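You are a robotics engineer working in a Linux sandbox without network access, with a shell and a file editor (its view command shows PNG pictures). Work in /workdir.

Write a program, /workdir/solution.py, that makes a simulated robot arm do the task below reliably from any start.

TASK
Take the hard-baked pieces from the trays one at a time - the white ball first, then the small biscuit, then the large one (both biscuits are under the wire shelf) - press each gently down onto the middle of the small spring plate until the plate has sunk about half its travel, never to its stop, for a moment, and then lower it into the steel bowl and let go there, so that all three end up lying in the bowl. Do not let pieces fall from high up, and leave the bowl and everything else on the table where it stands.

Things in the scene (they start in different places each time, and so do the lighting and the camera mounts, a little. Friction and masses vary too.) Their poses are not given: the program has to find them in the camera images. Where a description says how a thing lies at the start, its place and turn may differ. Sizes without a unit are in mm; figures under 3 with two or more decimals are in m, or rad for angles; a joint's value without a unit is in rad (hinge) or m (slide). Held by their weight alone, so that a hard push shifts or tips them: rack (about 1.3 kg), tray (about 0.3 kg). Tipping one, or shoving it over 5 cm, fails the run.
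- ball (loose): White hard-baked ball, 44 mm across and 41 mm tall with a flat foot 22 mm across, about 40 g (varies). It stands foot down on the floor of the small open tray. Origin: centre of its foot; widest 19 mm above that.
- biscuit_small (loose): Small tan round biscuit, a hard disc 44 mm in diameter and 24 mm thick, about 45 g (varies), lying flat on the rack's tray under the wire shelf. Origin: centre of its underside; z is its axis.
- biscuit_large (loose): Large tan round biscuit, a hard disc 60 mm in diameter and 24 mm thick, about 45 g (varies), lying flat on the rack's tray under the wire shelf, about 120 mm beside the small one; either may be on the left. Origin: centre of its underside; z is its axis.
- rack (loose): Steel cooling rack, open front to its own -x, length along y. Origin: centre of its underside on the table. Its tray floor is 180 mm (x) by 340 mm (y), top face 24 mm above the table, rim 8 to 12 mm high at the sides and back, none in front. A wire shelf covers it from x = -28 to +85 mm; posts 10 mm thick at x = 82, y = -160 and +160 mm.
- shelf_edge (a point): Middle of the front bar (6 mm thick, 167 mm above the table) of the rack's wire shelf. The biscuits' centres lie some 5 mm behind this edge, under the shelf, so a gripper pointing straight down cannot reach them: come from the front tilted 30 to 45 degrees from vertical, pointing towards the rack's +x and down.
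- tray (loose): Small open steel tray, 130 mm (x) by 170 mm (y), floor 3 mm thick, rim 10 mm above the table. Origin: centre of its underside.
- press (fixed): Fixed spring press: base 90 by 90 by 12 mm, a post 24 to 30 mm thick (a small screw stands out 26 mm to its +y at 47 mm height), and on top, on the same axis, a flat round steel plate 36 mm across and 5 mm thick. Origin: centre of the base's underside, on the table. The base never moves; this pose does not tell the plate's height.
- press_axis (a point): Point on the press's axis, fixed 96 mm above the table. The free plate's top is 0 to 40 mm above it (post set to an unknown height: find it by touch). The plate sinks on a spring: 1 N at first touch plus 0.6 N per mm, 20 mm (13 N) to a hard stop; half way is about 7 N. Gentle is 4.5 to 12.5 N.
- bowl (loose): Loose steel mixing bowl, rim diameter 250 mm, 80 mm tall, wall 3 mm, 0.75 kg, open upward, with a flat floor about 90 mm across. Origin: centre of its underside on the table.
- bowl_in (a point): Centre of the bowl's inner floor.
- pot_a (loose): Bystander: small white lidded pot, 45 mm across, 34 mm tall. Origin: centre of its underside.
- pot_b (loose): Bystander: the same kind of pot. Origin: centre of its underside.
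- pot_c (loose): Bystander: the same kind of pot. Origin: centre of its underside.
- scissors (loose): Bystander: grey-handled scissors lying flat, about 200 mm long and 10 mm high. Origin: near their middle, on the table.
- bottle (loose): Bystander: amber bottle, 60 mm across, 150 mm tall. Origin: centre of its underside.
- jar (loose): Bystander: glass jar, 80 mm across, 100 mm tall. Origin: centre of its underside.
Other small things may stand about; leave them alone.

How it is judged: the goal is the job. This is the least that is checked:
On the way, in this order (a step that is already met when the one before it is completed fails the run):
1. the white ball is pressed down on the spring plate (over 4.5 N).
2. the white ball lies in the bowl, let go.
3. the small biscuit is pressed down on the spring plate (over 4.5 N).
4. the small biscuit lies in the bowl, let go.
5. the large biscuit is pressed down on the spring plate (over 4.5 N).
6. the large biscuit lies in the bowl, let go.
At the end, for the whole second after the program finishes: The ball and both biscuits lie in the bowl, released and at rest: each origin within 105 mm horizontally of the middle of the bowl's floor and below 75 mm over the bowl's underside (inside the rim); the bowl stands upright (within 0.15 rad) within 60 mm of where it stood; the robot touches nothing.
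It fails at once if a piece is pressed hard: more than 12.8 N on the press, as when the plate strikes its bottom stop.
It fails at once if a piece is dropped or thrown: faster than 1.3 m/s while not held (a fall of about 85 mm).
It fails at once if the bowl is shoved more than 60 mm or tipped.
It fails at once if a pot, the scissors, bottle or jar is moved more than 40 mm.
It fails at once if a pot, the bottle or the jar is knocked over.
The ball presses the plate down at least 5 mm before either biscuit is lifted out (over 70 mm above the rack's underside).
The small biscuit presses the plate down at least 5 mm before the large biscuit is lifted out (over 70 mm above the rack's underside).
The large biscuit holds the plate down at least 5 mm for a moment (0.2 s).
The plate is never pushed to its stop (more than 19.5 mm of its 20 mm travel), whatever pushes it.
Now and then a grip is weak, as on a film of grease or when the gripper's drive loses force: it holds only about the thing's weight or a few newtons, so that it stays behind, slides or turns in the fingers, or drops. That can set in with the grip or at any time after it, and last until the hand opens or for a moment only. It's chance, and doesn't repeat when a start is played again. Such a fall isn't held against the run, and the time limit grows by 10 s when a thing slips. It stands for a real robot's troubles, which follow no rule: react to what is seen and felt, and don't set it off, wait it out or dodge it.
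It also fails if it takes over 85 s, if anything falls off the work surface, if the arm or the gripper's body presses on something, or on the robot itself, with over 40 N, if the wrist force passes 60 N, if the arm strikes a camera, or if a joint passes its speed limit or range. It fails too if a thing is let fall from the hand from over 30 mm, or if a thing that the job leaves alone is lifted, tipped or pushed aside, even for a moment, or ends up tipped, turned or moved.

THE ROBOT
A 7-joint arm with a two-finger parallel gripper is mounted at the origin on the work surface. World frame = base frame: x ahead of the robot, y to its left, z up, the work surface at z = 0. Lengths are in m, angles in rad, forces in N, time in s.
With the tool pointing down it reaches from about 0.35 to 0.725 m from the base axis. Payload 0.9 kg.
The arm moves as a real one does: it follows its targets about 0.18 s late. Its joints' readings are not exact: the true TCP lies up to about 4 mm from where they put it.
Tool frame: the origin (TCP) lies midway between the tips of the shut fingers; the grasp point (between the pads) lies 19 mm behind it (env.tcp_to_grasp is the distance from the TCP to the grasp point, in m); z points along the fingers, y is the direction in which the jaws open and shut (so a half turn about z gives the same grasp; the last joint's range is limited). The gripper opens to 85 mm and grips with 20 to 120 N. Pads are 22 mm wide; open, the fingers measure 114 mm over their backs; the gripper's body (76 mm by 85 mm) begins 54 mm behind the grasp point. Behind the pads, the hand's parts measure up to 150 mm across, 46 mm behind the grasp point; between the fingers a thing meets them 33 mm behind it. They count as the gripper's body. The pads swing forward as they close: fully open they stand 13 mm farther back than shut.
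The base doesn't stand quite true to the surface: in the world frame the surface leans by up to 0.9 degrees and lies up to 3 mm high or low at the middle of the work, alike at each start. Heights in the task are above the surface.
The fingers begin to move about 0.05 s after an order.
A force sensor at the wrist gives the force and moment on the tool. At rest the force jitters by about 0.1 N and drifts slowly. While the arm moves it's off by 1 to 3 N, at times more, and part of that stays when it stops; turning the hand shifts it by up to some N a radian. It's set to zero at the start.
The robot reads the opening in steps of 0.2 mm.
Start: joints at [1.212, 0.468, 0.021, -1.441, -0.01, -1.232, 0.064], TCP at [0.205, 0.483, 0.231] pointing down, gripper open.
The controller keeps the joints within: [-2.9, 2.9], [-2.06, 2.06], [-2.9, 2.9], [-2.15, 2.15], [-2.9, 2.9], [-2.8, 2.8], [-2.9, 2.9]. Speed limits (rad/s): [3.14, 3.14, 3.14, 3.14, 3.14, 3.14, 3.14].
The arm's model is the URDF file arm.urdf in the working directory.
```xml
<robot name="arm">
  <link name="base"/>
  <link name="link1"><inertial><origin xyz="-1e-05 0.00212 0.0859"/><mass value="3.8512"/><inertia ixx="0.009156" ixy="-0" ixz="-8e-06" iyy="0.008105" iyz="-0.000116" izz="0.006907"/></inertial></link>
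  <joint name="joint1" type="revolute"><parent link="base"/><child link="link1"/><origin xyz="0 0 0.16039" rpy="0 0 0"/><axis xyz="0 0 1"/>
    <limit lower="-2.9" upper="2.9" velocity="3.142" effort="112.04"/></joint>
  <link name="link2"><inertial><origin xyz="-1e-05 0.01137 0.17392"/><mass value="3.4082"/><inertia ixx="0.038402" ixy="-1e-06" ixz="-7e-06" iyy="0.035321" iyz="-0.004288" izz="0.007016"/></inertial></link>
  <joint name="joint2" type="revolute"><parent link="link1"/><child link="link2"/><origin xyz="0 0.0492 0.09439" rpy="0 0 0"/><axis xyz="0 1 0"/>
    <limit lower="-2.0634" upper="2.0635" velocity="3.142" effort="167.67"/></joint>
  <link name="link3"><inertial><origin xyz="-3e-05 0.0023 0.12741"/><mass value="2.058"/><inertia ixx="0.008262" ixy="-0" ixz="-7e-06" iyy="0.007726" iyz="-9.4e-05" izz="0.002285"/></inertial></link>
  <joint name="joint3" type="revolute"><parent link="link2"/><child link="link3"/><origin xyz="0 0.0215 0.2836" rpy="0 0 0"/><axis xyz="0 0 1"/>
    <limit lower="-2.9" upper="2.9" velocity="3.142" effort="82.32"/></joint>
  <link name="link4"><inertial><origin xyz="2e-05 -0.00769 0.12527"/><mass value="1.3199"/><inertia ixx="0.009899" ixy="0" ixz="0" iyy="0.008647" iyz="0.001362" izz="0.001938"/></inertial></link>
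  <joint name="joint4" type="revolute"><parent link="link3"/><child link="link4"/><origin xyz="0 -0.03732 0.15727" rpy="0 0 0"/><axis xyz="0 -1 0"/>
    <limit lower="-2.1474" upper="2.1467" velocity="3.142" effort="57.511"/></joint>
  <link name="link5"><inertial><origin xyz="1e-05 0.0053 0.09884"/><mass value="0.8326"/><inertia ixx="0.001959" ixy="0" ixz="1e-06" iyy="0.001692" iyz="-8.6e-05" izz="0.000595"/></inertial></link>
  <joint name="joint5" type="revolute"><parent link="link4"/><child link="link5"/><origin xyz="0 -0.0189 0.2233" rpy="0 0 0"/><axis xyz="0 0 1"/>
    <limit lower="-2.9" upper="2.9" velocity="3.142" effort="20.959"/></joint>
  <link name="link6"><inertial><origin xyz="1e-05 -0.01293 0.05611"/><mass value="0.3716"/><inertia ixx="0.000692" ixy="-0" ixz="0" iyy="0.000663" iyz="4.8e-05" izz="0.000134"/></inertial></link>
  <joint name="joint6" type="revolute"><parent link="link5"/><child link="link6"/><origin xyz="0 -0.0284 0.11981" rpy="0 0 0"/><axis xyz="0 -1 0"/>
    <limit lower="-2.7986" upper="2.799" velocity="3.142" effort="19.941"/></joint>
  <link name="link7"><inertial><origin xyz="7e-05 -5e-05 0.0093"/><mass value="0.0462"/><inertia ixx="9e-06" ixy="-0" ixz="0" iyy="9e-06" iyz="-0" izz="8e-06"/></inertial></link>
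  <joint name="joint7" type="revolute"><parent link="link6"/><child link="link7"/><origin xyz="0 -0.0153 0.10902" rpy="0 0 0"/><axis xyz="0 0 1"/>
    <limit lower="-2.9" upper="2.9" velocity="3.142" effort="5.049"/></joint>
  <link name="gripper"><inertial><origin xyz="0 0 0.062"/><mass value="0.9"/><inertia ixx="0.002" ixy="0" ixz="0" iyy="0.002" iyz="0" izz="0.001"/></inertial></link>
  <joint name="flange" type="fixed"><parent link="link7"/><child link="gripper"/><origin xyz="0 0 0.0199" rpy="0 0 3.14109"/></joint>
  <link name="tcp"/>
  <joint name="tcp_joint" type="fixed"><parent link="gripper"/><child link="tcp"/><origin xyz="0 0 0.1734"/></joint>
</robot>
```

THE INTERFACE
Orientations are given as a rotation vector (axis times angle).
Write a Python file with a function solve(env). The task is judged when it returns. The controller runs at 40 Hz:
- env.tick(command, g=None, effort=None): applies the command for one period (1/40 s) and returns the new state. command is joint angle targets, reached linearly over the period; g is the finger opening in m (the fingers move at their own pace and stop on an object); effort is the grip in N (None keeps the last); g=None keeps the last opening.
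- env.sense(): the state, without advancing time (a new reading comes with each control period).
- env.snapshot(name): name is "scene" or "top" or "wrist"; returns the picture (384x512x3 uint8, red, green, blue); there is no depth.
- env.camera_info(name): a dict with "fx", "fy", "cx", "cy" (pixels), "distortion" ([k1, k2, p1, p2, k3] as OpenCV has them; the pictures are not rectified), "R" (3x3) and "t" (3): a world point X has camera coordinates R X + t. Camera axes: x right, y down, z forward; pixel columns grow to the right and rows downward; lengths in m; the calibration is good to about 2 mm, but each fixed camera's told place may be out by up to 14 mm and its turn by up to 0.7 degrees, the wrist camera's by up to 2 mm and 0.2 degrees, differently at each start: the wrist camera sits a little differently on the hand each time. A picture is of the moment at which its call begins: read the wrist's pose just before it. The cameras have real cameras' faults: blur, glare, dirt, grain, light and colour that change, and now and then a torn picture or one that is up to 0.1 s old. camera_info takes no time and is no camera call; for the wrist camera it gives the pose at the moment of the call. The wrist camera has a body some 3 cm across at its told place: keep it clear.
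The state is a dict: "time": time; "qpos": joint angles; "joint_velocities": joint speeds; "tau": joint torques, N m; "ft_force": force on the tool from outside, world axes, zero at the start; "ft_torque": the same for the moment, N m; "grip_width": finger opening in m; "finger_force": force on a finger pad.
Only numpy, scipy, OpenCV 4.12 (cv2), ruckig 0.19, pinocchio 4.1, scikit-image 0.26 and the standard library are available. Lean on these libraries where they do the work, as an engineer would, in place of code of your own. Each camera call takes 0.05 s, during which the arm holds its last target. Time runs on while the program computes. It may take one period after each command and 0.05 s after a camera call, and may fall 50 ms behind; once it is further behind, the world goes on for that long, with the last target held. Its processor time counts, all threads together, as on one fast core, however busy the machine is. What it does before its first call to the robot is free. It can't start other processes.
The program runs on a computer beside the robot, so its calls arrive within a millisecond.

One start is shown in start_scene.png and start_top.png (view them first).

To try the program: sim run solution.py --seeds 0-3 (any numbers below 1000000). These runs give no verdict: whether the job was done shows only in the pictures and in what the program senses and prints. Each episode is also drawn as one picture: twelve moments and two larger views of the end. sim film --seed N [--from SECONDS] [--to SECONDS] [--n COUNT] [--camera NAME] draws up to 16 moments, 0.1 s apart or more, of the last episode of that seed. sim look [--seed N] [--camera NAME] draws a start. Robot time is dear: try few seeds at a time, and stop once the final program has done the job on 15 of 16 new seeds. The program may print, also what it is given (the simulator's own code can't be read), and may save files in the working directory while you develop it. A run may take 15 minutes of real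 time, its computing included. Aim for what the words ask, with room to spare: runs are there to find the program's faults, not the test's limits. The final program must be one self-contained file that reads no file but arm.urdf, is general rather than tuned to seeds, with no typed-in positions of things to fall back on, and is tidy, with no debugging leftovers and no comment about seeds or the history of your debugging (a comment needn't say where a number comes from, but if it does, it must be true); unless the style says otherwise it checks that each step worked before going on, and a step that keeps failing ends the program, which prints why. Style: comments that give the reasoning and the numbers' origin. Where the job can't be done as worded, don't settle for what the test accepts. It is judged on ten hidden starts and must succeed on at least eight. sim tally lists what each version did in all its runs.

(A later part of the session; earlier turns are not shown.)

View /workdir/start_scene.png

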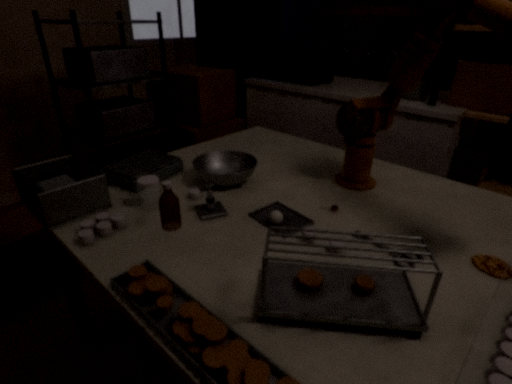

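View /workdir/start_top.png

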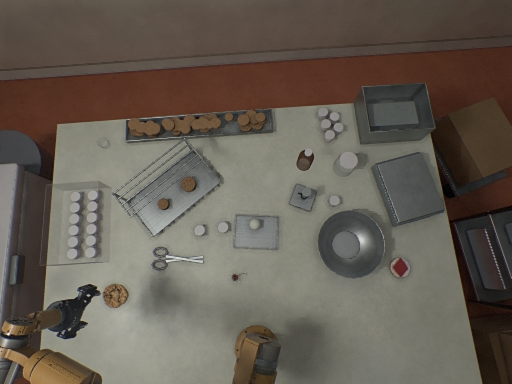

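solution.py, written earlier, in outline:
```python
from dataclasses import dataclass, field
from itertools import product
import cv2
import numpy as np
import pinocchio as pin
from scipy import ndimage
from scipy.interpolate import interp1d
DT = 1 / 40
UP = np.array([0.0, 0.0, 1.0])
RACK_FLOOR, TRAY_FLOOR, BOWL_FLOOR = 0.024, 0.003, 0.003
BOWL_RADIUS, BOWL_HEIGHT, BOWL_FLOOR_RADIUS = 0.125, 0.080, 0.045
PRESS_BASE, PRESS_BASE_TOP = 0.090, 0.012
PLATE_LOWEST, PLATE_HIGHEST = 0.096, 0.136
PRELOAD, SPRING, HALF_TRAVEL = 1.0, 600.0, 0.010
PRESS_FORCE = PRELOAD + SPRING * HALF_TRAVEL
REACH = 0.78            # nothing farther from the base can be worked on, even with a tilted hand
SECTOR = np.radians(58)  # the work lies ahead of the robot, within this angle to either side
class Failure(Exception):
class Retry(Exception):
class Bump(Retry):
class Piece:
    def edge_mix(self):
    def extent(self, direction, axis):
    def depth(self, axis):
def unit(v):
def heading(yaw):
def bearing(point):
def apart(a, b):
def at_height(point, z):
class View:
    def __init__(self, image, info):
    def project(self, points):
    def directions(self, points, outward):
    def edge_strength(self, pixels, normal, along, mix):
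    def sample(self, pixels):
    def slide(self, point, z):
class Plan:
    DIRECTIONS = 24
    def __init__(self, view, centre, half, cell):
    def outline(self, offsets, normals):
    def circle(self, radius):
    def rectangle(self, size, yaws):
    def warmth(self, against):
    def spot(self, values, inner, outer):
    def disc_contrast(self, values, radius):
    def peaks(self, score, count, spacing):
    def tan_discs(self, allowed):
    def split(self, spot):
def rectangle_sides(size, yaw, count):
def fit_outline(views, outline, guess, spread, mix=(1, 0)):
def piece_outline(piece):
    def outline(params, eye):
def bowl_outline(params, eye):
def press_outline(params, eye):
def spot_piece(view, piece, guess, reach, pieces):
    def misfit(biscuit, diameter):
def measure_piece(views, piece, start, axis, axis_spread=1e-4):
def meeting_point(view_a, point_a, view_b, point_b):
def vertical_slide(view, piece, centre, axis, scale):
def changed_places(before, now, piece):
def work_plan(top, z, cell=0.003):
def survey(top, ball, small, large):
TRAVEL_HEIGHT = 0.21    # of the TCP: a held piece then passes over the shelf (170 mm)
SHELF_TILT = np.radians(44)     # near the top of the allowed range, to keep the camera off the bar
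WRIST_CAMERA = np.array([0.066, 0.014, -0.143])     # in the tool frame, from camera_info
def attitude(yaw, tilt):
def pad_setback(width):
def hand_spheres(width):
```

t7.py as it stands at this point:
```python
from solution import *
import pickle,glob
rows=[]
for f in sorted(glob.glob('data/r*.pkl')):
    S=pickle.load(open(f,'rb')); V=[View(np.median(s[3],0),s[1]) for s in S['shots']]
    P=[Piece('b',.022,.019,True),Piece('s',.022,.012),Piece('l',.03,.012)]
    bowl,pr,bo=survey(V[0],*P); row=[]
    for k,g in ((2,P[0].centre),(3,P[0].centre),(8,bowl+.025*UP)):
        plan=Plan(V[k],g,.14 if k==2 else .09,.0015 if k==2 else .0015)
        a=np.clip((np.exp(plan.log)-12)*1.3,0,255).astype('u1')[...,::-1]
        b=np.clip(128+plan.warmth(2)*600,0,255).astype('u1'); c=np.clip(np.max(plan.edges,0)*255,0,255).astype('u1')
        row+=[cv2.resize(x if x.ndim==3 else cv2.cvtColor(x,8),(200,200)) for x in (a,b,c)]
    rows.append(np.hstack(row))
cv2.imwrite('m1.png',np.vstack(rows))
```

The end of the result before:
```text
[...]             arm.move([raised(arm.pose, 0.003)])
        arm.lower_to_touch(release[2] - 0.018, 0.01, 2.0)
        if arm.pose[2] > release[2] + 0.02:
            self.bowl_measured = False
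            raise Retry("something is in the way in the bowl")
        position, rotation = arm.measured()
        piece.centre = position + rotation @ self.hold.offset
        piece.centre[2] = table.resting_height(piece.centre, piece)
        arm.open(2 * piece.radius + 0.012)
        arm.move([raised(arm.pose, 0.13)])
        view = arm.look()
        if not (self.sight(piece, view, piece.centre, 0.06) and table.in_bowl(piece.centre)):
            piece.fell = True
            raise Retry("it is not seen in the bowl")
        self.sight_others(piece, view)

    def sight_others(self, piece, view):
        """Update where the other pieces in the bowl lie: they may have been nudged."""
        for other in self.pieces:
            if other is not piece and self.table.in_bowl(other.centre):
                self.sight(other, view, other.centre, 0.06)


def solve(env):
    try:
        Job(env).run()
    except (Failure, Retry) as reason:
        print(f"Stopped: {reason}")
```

```bash
cd /workdir && md5sum solution.py && sim run solution.py --seeds 400-403
```

```text
bf7807ea6ff35976e189e9e0478d829d  solution.py
seed 400: ran (7.56 s, 0.21 s of it while the program computed)
  peaks (forces smoothed over 0.04 s; joint_speed as a share of its limit): {'wrist_N': 1.42, 'joint_speed': 0.53}
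  printed:
      4.1 s  ball: no way to grasp it within the arm's range and clear of other things
      4.9 s  ball: no way to grasp it within the arm's range and clear of other things
      5.5 s  ball: no way to grasp it within the arm's range and clear of other things
      6.1 s  ball: no way to grasp it within the arm's range and clear of other things
    Stopped: the ball failed 4 times
seed 401: ran (55.25 s, 0.17 s of it while the program computed)
  peaks (forces smoothed over 0.04 s; joint_speed as a share of its limit): {'wrist_N': 14.26, 'joint_speed': 0.59}
  printed:
      7.3 s  the grip on the ball is slack
      9.2 s  picked up the ball
     13.4 s  pressed the ball with 7.3 N; the plate stands at 119 mm
     20.5 s  the ball lies in the bowl
     26.1 s  the grip on the small biscuit is slack
     28.0 s  picked up the small biscuit
     31.7 s  pressed the small biscuit with 6.6 N; the plate stands at 117 mm
     37.5 s  the small biscuit lies in the bowl
     44.4 s  picked up the large biscuit
     48.0 s  pressed the large biscuit with 6.7 N; the plate stands at 121 mm
     53.8 s  the large biscuit lies in the bowl
     53.8 s  all three pieces were pressed and lie in the bowl
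seed 402: ran (53.67 s, 0.17 s of it while the program computed)
  peaks (forces smoothed over 0.04 s; joint_speed as a share of its limit): {'wrist_N': 10.3, 'joint_speed': 0.55}
  printed:
      8.1 s  picked up the ball
     12.6 s  pressed the ball with 6.9 N; the plate stands at 107 mm
     19.9 s  the ball lies in the bowl
     26.9 s  picked up the small biscuit
     30.6 s  pressed the small biscuit with 6.8 N; the plate stands at 109 mm
     36.3 s  the small biscuit lies in the bowl
     43.2 s  picked up the large biscuit
     46.6 s  pressed the large biscuit with 6.7 N; the plate stands at 113 mm
     52.2 s  the large biscuit lies in the bowl
     52.2 s  all three pieces were pressed and lie in the bowl
seed 403: ran (55.0 s, 0.23 s of it while the program computed)
  peaks (forces smoothed over 0.04 s; joint_speed as a share of its limit): {'wrist_N': 11.26, 'joint_speed': 0.59}
  printed:
      8.3 s  picked up the ball
     12.9 s  pressed the ball with 7.3 N; the plate stands at 108 mm
     20.2 s  the ball lies in the bowl
     26.9 s  picked up the small biscuit
     30.5 s  pressed the small biscuit with 6.9 N; the plate stands at 107 mm
     36.6 s  the small biscuit lies in the bowl
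     43.8 s  picked up the large biscuit
     47.5 s  pressed the large biscuit with 6.8 N; the plate stands at 107 mm
     53.5 s  the large biscuit lies in the bowl
     53.5 s  all three pieces were pressed and lie in the bowl
seed 400 drawn, picture: /workdir/pics/film_38_400.png
seed 401 drawn, picture: /workdir/pics/film_38_401.png
seed 402 drawn, picture: /workdir/pics/film_38_402.png
seed 403 drawn, picture: /workdir/pics/film_38_403.png
4 run
```

View /workdir/pics/film_38_400.png

```bash
cd /workdir && cat dev.py; cat short.py; sim look --seed 400 --camera top
```

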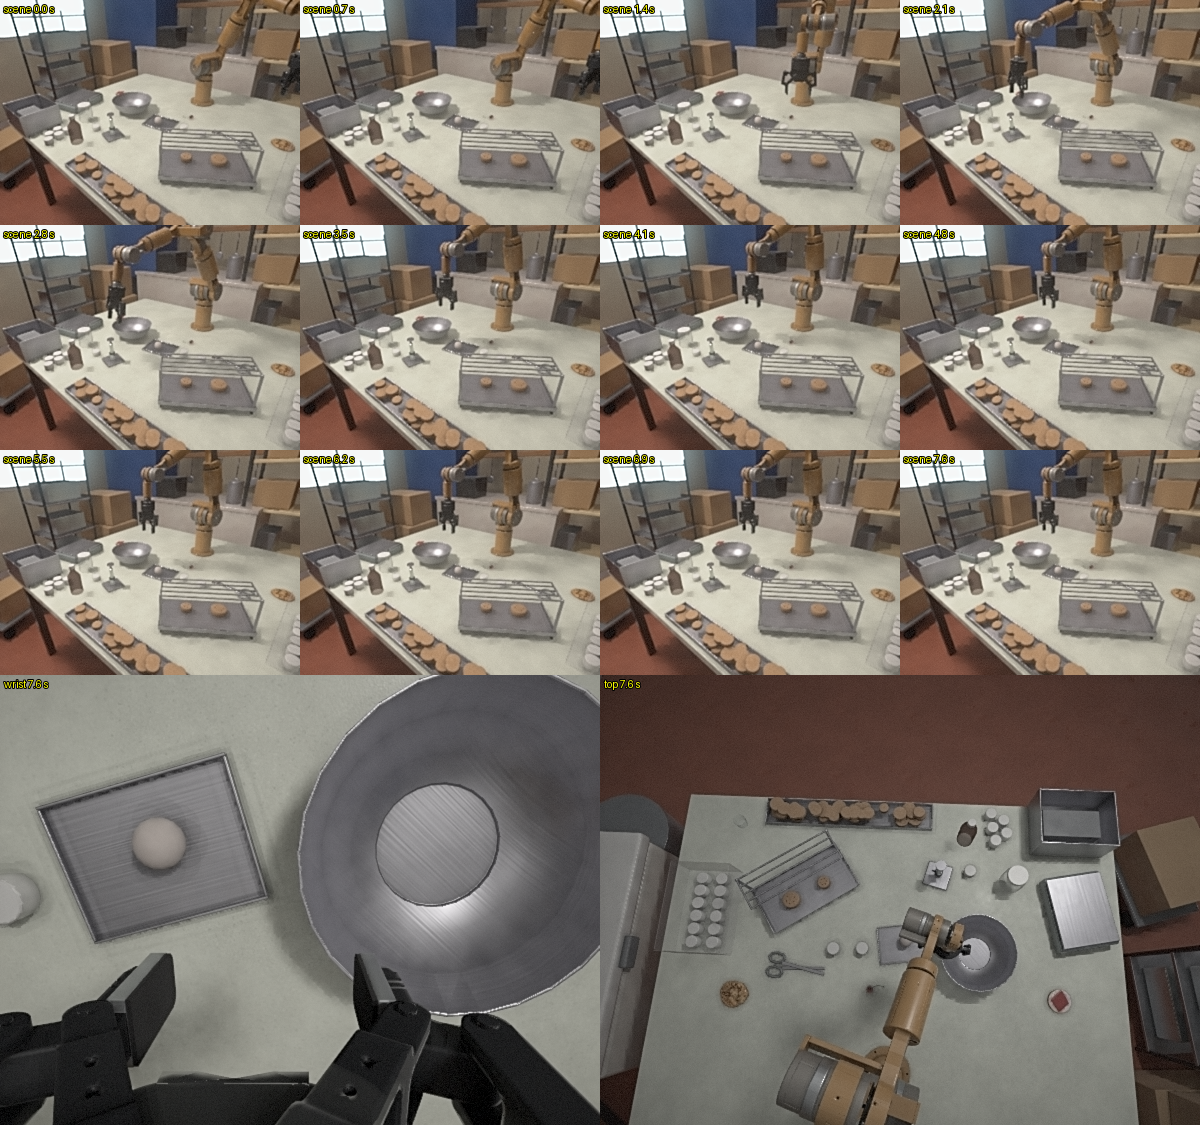

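```text
import sys; sys.path.insert(0,'/workdir')
import numpy as np, pickle, traceback, solution
class Rec:
    def __init__(s,e): s.e=e; s.log=[]; s.shots=[]; s.tcp_to_grasp=e.tcp_to_grasp
    def sense(s): return s.e.sense()
    def tick(s,q,g=None,effort=None):
        r=s.e.tick(q,g,effort); s.log.append((q,g,r)); return r
    def camera_info(s,n):
        i=s.e.camera_info(n); s.shots.append([n,i,s.log[-1][2],[]]); return i
    def snapshot(s,n):
        im=s.e.snapshot(n); s.shots[-1][3].append(im); return im
def solve(env,R=Rec):
    r=R(env)
    try: solution.solve(r)
    except Exception: print(traceback.format_exc())
    finally:
        name='data/r%05d.pkl'%(int(abs(r.shots[0][1]['t'].sum())*1e8)%100000); print(name)
        pickle.dump(dict(log=r.log,shots=r.shots),open(name,'wb'))
import sys; sys.path.insert(0,'/workdir')
import dev, solution
def run(s): s.map_table(); s.deliver(s.pieces[0]); print(s.pieces[0].centre)
solution.Job.run=run
solve=dev.solve
picture: /workdir/pics/look_66.png
```

```bash
cd /workdir && cat > short2.py <<'E'
import sys; sys.path.insert(0,'/workdir')
import dev, solution, numpy as np
np.set_printoptions(precision=3,suppress=True)
def run(s):
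    s.map_table(); p=s.pieces[0]; v=s.find(p); t=s.table
    print('ball',p.centre,'bowl',t.bowl,'press',t.press,'rack',t.rack,t.rack_yaw,'bottles',t.bottles,'err',s.top_error, 'q',s.arm.q, s.arm.pose)
    o=s.grasp_options(p,v,.068); print(len(o), np.array(o[:5]))
solution.Job.run=run
solve=dev.solve
E
sim run short2.py --seeds 400; cat mock.py
```

```text
seed 400: ran (5.53 s, 0.17 s of it while the program computed)
  peaks (forces smoothed over 0.04 s; joint_speed as a share of its limit): {'wrist_N': 1.42, 'joint_speed': 0.53}
  printed:
    ball [ 0.419 -0.047  0.022] bowl [ 0.376 -0.288  0.   ] press [ 0.658 -0.153  0.   ] rack [0.588 0.314 0.   ] 0.5557227914741516 bottles [array([ 0.401, -0.042,  0.   ])] err [-0.022  0.     0.   ] q [-0.229  0.218 -0.066 -1.884  0.017 -1.04  -0.219] [ 0.362 -0.136  0.21  -0.083  0.   ]
    0 []
    data/r47968.pkl
seed 400 drawn, picture: /workdir/pics/film_39_400.png
1 run
# planning-only check: ideal arm, perfect knowledge of a layout
import solution as S, numpy as np, pickle, io, contextlib, sys, copy
from solution import *
class Env:
    def __init__(s): s.q=np.array([1.212,0.468,0.021,-1.441,-0.01,-1.232,0.064]); s.t=0; s.qs=[]
    def sense(s): return dict(time=s.t,qpos=s.q,ft_force=np.zeros(3),grip_width=.085,finger_force=20)
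    def tick(s,q,g,e): s.q=q; s.t+=DT; s.qs.append(q); return s.sense()
class A(Arm):
    def look(s,c='wrist'): return type('V',(),dict(eye=s.pose[:3]+attitude(*s.pose[3:])@WRIST_CAMERA))
    def close(s,w): s.held_width=w
    def lower_to_touch(s,d,a,b): s.move([raised(s.pose,d-s.pose[2])]); return False
    def load_spring(s,z,f,lo): s.move([raised(s.pose,lo-s.pose[2])]); return 7,lo+.035
    def force(s): return np.array([0,0,7.])*s.f
    f=0
    def resting_force(s): return -7
class FP:
    def __init__(s,v,c,h,cell): s.points=np.zeros((2,2,3)); s.edges=[np.zeros((2,2))]
S.Arm=A; S.Plan=FP; S.spot_piece=lambda v,p,g,r,o:g; S.meeting_point=lambda a,b,c,d:b
S.measure_piece=lambda v,p,st,ax,sp=0:(st.copy(),ax,1,1); S.vertical_slide=lambda *a:0
class J(Job):
    def map_table(s):
        bowl,tray,pr,bo,P=s.lay
        s.pieces[0].centre=at_height(tray,.022)
        for k in (1,2): s.pieces[k].centre=P[k].centre.copy()
        s.look_at(pr[0],[(bearing(pr[0]),t) for t in (.2,.4,0)])
        s.first_places=[p.centre.copy() for p in s.pieces]; s.table=Table(bowl.copy(),pr[0].copy(),bo,s.pieces); s.top_error=0
    def measure_bowl(s,p): s.look_at(s.table.bowl,[(bearing(s.table.bowl),0.,-.07)]); s.bowl_measured=True
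import part1; sys.modules['part1']=part1
L=pickle.load(open('layouts2.pkl','rb'))
for dr in (0,-.025,.02):
  bad=0; rooms=[]; prs=[]; ts=[]; sp=[]
  for seed,lay in L.items():
    lay=copy.deepcopy(lay); sh=lambda p: dr*at_height(unit(p[:2]),0)
    d=sh(lay[4][1].centre+lay[4][2].centre)
    for k in (1,2): lay[4][k].centre+=d
    for p in (lay[0],lay[1],lay[2][0],*lay[3]): p+=sh(p)
    e=Env(); j=J(e); j.lay=lay; o=io.StringIO()
    with contextlib.redirect_stdout(o):
        try: j.run()
        except Exception as x: print('STOP',repr(x))
    t=o.getvalue(); tr=[l for l in t.split('\n') if 'STOP' in l or ('s  ' in l and ': ' in l)]
    rooms+=[float(l.split('[')[2].split(']')[0]) for l in t.split('\n') if 'grasp [' in l]
    prs+=[float(l.split('ROOM')[1]) for l in t.split('\n') if 'ROOM' in l]; ts.append(e.t); sp.append(np.abs(np.diff(e.qs,axis=0)).max()*40)
    if tr: bad+=1; print(dr,seed,tr[0],tr[-1][:30],np.round([apart(p,(0,0)) for p in (lay[0],lay[2][0],lay[4][1].centre,lay[4][2].centre)],3), 'rackturn %.2f'%(j.table.rack_yaw-bearing(j.table.rack)))
  print(dr,'bad',bad,'grasp rooms',np.sort(rooms)[:12].round(4))
  print('press rooms',np.sort(prs)[:10]); print('times',np.sort(ts)[-5:],'speed',max(sp))
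```

```bash
cd /workdir && ls data | head -100 | tr '\n' ' '; ls *.pkl t*.py; grep -l -i bottle t*.py; cat $(grep -l layouts2 t*.py | head -1)
```

```text
p0.pkl p1.pkl r03002.pkl r08312.pkl r11315.pkl r13531.pkl r13663.pkl r19335.pkl r47968.pkl r48089.pkl r48578.pkl r81947.pkl r86575.pkl r89973.pkl r91561.pkl w601865.pkl w625841.pkl w658964.pkl w700910.pkl layouts.pkl
layouts2.pkl
t1.py
t10.py
t11.py
t2.py
t3.py
t4.py
t5.py
t6.py
t7.py
t8.py
t9.py
tops.pkl
```

```bash
cd /workdir && grep -l tops.pkl *.py; python - <<'E'
import pickle
T=pickle.load(open('tops.pkl','rb')); print(type(T),len(T)); k=list(T)[0]; v=T[k] if isinstance(T,dict) else k; print(type(v), [type(x) for x in v])
E
head -20 t2.py
```

```text
reg.py
t2.py
t5.py
t9.py
<class 'dict'> 60
<class 'tuple'> [<class 'numpy.ndarray'>, <class 'dict'>]
from part1 import *
import pickle,time
np.set_printoptions(precision=3,suppress=True,linewidth=200)
T=pickle.load(open('tops.pkl','rb')); res={}; ims=[]
for s,(im,info) in T.items():
    t=time.process_time()
    v=View(im,info); P=[Piece('b',.022,.019,True),Piece('s',.022,.012),Piece('l',.03,.012)]
    try: bowl,tray,pr,by=survey(v,*P)
    except Failure as e: print(s,e); ims.append(im[90:290,110:420,::-1]); continue
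    print(s,np.array(DBG['press']),'%.3f %.2f'%(DBG['misfit'],DBG['ts']),'t%.2f'%(time.process_time()-t),end=' | ' if s%2 else '\n')
    res[s]=(bowl,tray,pr,by,P)
    o=im[...,::-1].copy()
    for p,c in [(bowl,0),(tray,0),(pr[0],0),(P[0].centre,1),(P[1].centre,1),(P[2].centre,0)]+[(by+.06*UP,3),(pr[1],2)]: cv2.circle(o,tuple(v.project(p).astype(int).tolist()),2,[(0,0,255),(0,255,0),(255,0,0),(255,0,255)][c],-1)
    ims.append(o[90:290,110:420])
for k in (0,1): cv2.imwrite(f'm{k}.png',np.vstack([np.hstack(ims[i:i+5]) for i in range(30*k,30*k+30,5)]))
pickle.dump(res,open('layouts.pkl','wb'))
```

```bash
cd /workdir && cat > t12.py <<'E'
from solution import *
import pickle,glob
np.set_printoptions(precision=3,suppress=True,linewidth=200)
T={s:View(*v) for s,v in pickle.load(open('tops.pkl','rb')).items()}
for f in sorted(glob.glob('data/r*.pkl')):
    s=pickle.load(open(f,'rb'))['shots'][0]; T[f[5:11]]=View(np.median(s[3],0),s[1])
ims=[]
for s,top in T.items():
    P=[Piece('b',.022,.019,True),Piece('s',.022,.012),Piece('l',.03,.012)]
    bowl,pr,bo=survey(top,*P)
    plan,w=work_plan(top,RACK_FLOOR+.02); grey=work_plan(top,.011)[0].log.mean(2)
    amber = np.minimum(plan.warmth(1), (np.median(grey) - plan.log[..., 1]) / 2)
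    amber = cv2.GaussianBlur(np.maximum(amber, 0), (0, 0), 0.015 / plan.cell)
    off=apart(plan.points,(P[1].centre+P[2].centre)/2)>.17
    pk=plan.peaks(amber*w*off*(apart(plan.points,pr[0])<.3),1,0)[0]
    b=at_height(top.slide(pk[0],.06),0)
    print(s,'%.3f r %.2f press %.3f tray %.3f bowl %.3f rack %.3f'%(pk[1],apart(b,(0,0)),apart(b,pr[0]),apart(b,P[0].centre),apart(b,bowl),apart(b,(P[1].centre+P[2].centre)/2)))
    o=(np.exp(top.log)-12).clip(0,255).astype(np.uint8)[...,::-1].copy()
    for b in bo: cv2.circle(o,tuple(top.project(b+.06*UP).astype(int).tolist()),12,(0,0,255),1)
    o=o[90:290,220:420].copy(); cv2.putText(o,str(s),(2,12),0,.45,(0,255,255)); ims.append(o)
while len(ims)%8: ims.append(ims[0]*0)
G=np.vstack([np.hstack(ims[i:i+8]) for i in range(0,len(ims),8)]); cv2.imwrite('m0.png',G[:1000]); cv2.imwrite('m1.png',G[1000:])
E
python t12.py
```

View /workdir/m0.png

View /workdir/m1.png

```text
10 0.193 r 0.70 press 0.189 tray 0.416 bowl 0.232 rack 0.646
11 0.151 r 0.72 press 0.295 tray 0.274 bowl 0.277 rack 0.533
12 0.270 r 0.73 press 0.259 tray 0.319 bowl 0.214 rack 0.550
13 0.136 r 0.74 press 0.185 tray 0.353 bowl 0.354 rack 0.572
14 0.072 r 0.74 press 0.251 tray 0.379 bowl 0.356 rack 0.575
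15 0.095 r 0.65 press 0.185 tray 0.288 bowl 0.227 rack 0.565
16 0.211 r 0.74 press 0.271 tray 0.363 bowl 0.207 rack 0.573
17 0.182 r 0.75 press 0.193 tray 0.368 bowl 0.282 rack 0.553
18 0.190 r 0.75 press 0.192 tray 0.370 bowl 0.275 rack 0.552
19 0.163 r 0.77 press 0.197 tray 0.406 bowl 0.371 rack 0.533
20 0.199 r 0.74 press 0.183 tray 0.326 bowl 0.308 rack 0.507
21 0.208 r 0.77 press 0.233 tray 0.402 bowl 0.189 rack 0.583
22 0.164 r 0.74 press 0.181 tray 0.364 bowl 0.301 rack 0.560
23 0.186 r 0.77 press 0.206 tray 0.390 bowl 0.283 rack 0.570
24 0.188 r 0.73 press 0.160 tray 0.327 bowl 0.247 rack 0.470
25 0.101 r 0.77 press 0.222 tray 0.306 bowl 0.311 rack 0.502
26 0.006 r 0.52 press 0.200 tray 0.030 bowl 0.288 rack 0.330
27 0.190 r 0.77 press 0.223 tray 0.363 bowl 0.239 rack 0.492
28 0.105 r 0.77 press 0.199 tray 0.376 bowl 0.249 rack 0.636
29 0.228 r 0.77 press 0.259 tray 0.354 bowl 0.201 rack 0.515
30 0.192 r 0.77 press 0.247 tray 0.390 bowl 0.323 rack 0.629
31 0.191 r 0.71 press 0.297 tray 0.376 bowl 0.227 rack 0.592
32 0.258 r 0.75 press 0.158 tray 0.281 bowl 0.394 rack 0.523
33 0.261 r 0.77 press 0.295 tray 0.345 bowl 0.244 rack 0.610
34 0.024 r 0.48 press 0.256 tray 0.022 bowl 0.343 rack 0.339
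35 0.213 r 0.77 press 0.214 tray 0.366 bowl 0.288 rack 0.558
36 0.054 r 0.75 press 0.203 tray 0.360 bowl 0.194 rack 0.637
37 0.258 r 0.74 press 0.208 tray 0.405 bowl 0.199 rack 0.613
38 0.190 r 0.72 press 0.177 tray 0.364 bowl 0.248 rack 0.550
39 0.038 r 0.69 press 0.184 tray 0.287 bowl 0.190 rack 0.562
40 0.271 r 0.74 press 0.235 tray 0.291 bowl 0.246 rack 0.531
41 0.113 r 0.76 press 0.248 tray 0.399 bowl 0.204 rack 0.577
42 0.115 r 0.73 press 0.203 tray 0.349 bowl 0.286 rack 0.502
43 0.220 r 0.75 press 0.270 tray 0.355 bowl 0.315 rack 0.564
44 0.145 r 0.74 press 0.242 tray 0.387 bowl 0.199 rack 0.573
45 0.294 r 0.77 press 0.220 tray 0.455 bowl 0.281 rack 0.644
46 0.194 r 0.62 press 0.158 tray 0.317 bowl 0.219 rack 0.508
47 0.203 r 0.75 press 0.184 tray 0.306 bowl 0.324 rack 0.462
48 0.216 r 0.72 press 0.182 tray 0.284 bowl 0.270 rack 0.452
49 0.171 r 0.73 press 0.188 tray 0.378 bowl 0.234 rack 0.557
50 0.241 r 0.74 press 0.172 tray 0.343 bowl 0.250 rack 0.539
51 0.230 r 0.77 press 0.220 tray 0.370 bowl 0.313 rack 0.552
52 0.100 r 0.77 press 0.108 tray 0.399 bowl 0.317 rack 0.559
53 0.193 r 0.75 press 0.142 tray 0.400 bowl 0.308 rack 0.566
54 0.165 r 0.69 press 0.163 tray 0.294 bowl 0.217 rack 0.476
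55 0.142 r 0.72 press 0.175 tray 0.316 bowl 0.319 rack 0.601
56 0.175 r 0.74 press 0.206 tray 0.379 bowl 0.326 rack 0.500
57 0.240 r 0.73 press 0.204 tray 0.315 bowl 0.214 rack 0.461
58 0.191 r 0.77 press 0.133 tray 0.296 bowl 0.369 rack 0.463
59 0.134 r 0.75 press 0.199 tray 0.348 bowl 0.406 rack 0.554
60 0.183 r 0.76 press 0.204 tray 0.375 bowl 0.330 rack 0.547
61 0.132 r 0.74 press 0.226 tray 0.287 bowl 0.264 rack 0.545
62 0.179 r 0.76 press 0.113 tray 0.353 bowl 0.341 rack 0.542
63 0.240 r 0.71 press 0.167 tray 0.353 bowl 0.226 rack 0.681
64 0.157 r 0.77 press 0.241 tray 0.422 bowl 0.185 rack 0.573
65 0.202 r 0.73 press 0.208 tray 0.372 bowl 0.214 rack 0.613
66 0.027 r 0.71 press 0.295 tray 0.304 bowl 0.167 rack 0.486
67 0.316 r 0.77 press 0.127 tray 0.394 bowl 0.345 rack 0.486
68 0.171 r 0.72 press 0.218 tray 0.338 bowl 0.184 rack 0.594
69 0.156 r 0.75 press 0.214 tray 0.355 bowl 0.315 rack 0.631
r03002 0.209 r 0.76 press 0.186 tray 0.332 bowl 0.311 rack 0.512
r08312 0.229 r 0.71 press 0.190 tray 0.268 bowl 0.305 rack 0.461
r11315 0.180 r 0.75 press 0.193 tray 0.349 bowl 0.190 rack 0.549
r13531 0.117 r 0.64 press 0.125 tray 0.184 bowl 0.222 rack 0.467
r13663 0.204 r 0.77 press 0.211 tray 0.461 bowl 0.194 rack 0.615
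r19335 0.145 r 0.77 press 0.236 tray 0.425 bowl 0.182 rack 0.607
r47968 0.044 r 0.43 press 0.280 tray 0.010 bowl 0.247 rack 0.382
r48089 0.198 r 0.77 press 0.188 tray 0.372 bowl 0.296 rack 0.549
r48578 0.173 r 0.72 press 0.280 tray 0.320 bowl 0.229 rack 0.534
r81947 0.120 r 0.77 press 0.222 tray 0.384 bowl 0.172 rack 0.577
r86575 0.088 r 0.77 press 0.265 tray 0.373 bowl 0.280 rack 0.565
r89973 0.195 r 0.77 press 0.169 tray 0.331 bowl 0.391 rack 0.523
r91561 0.015 r 0.53 press 0.190 tray 0.204 bowl 0.091 rack 0.480
```

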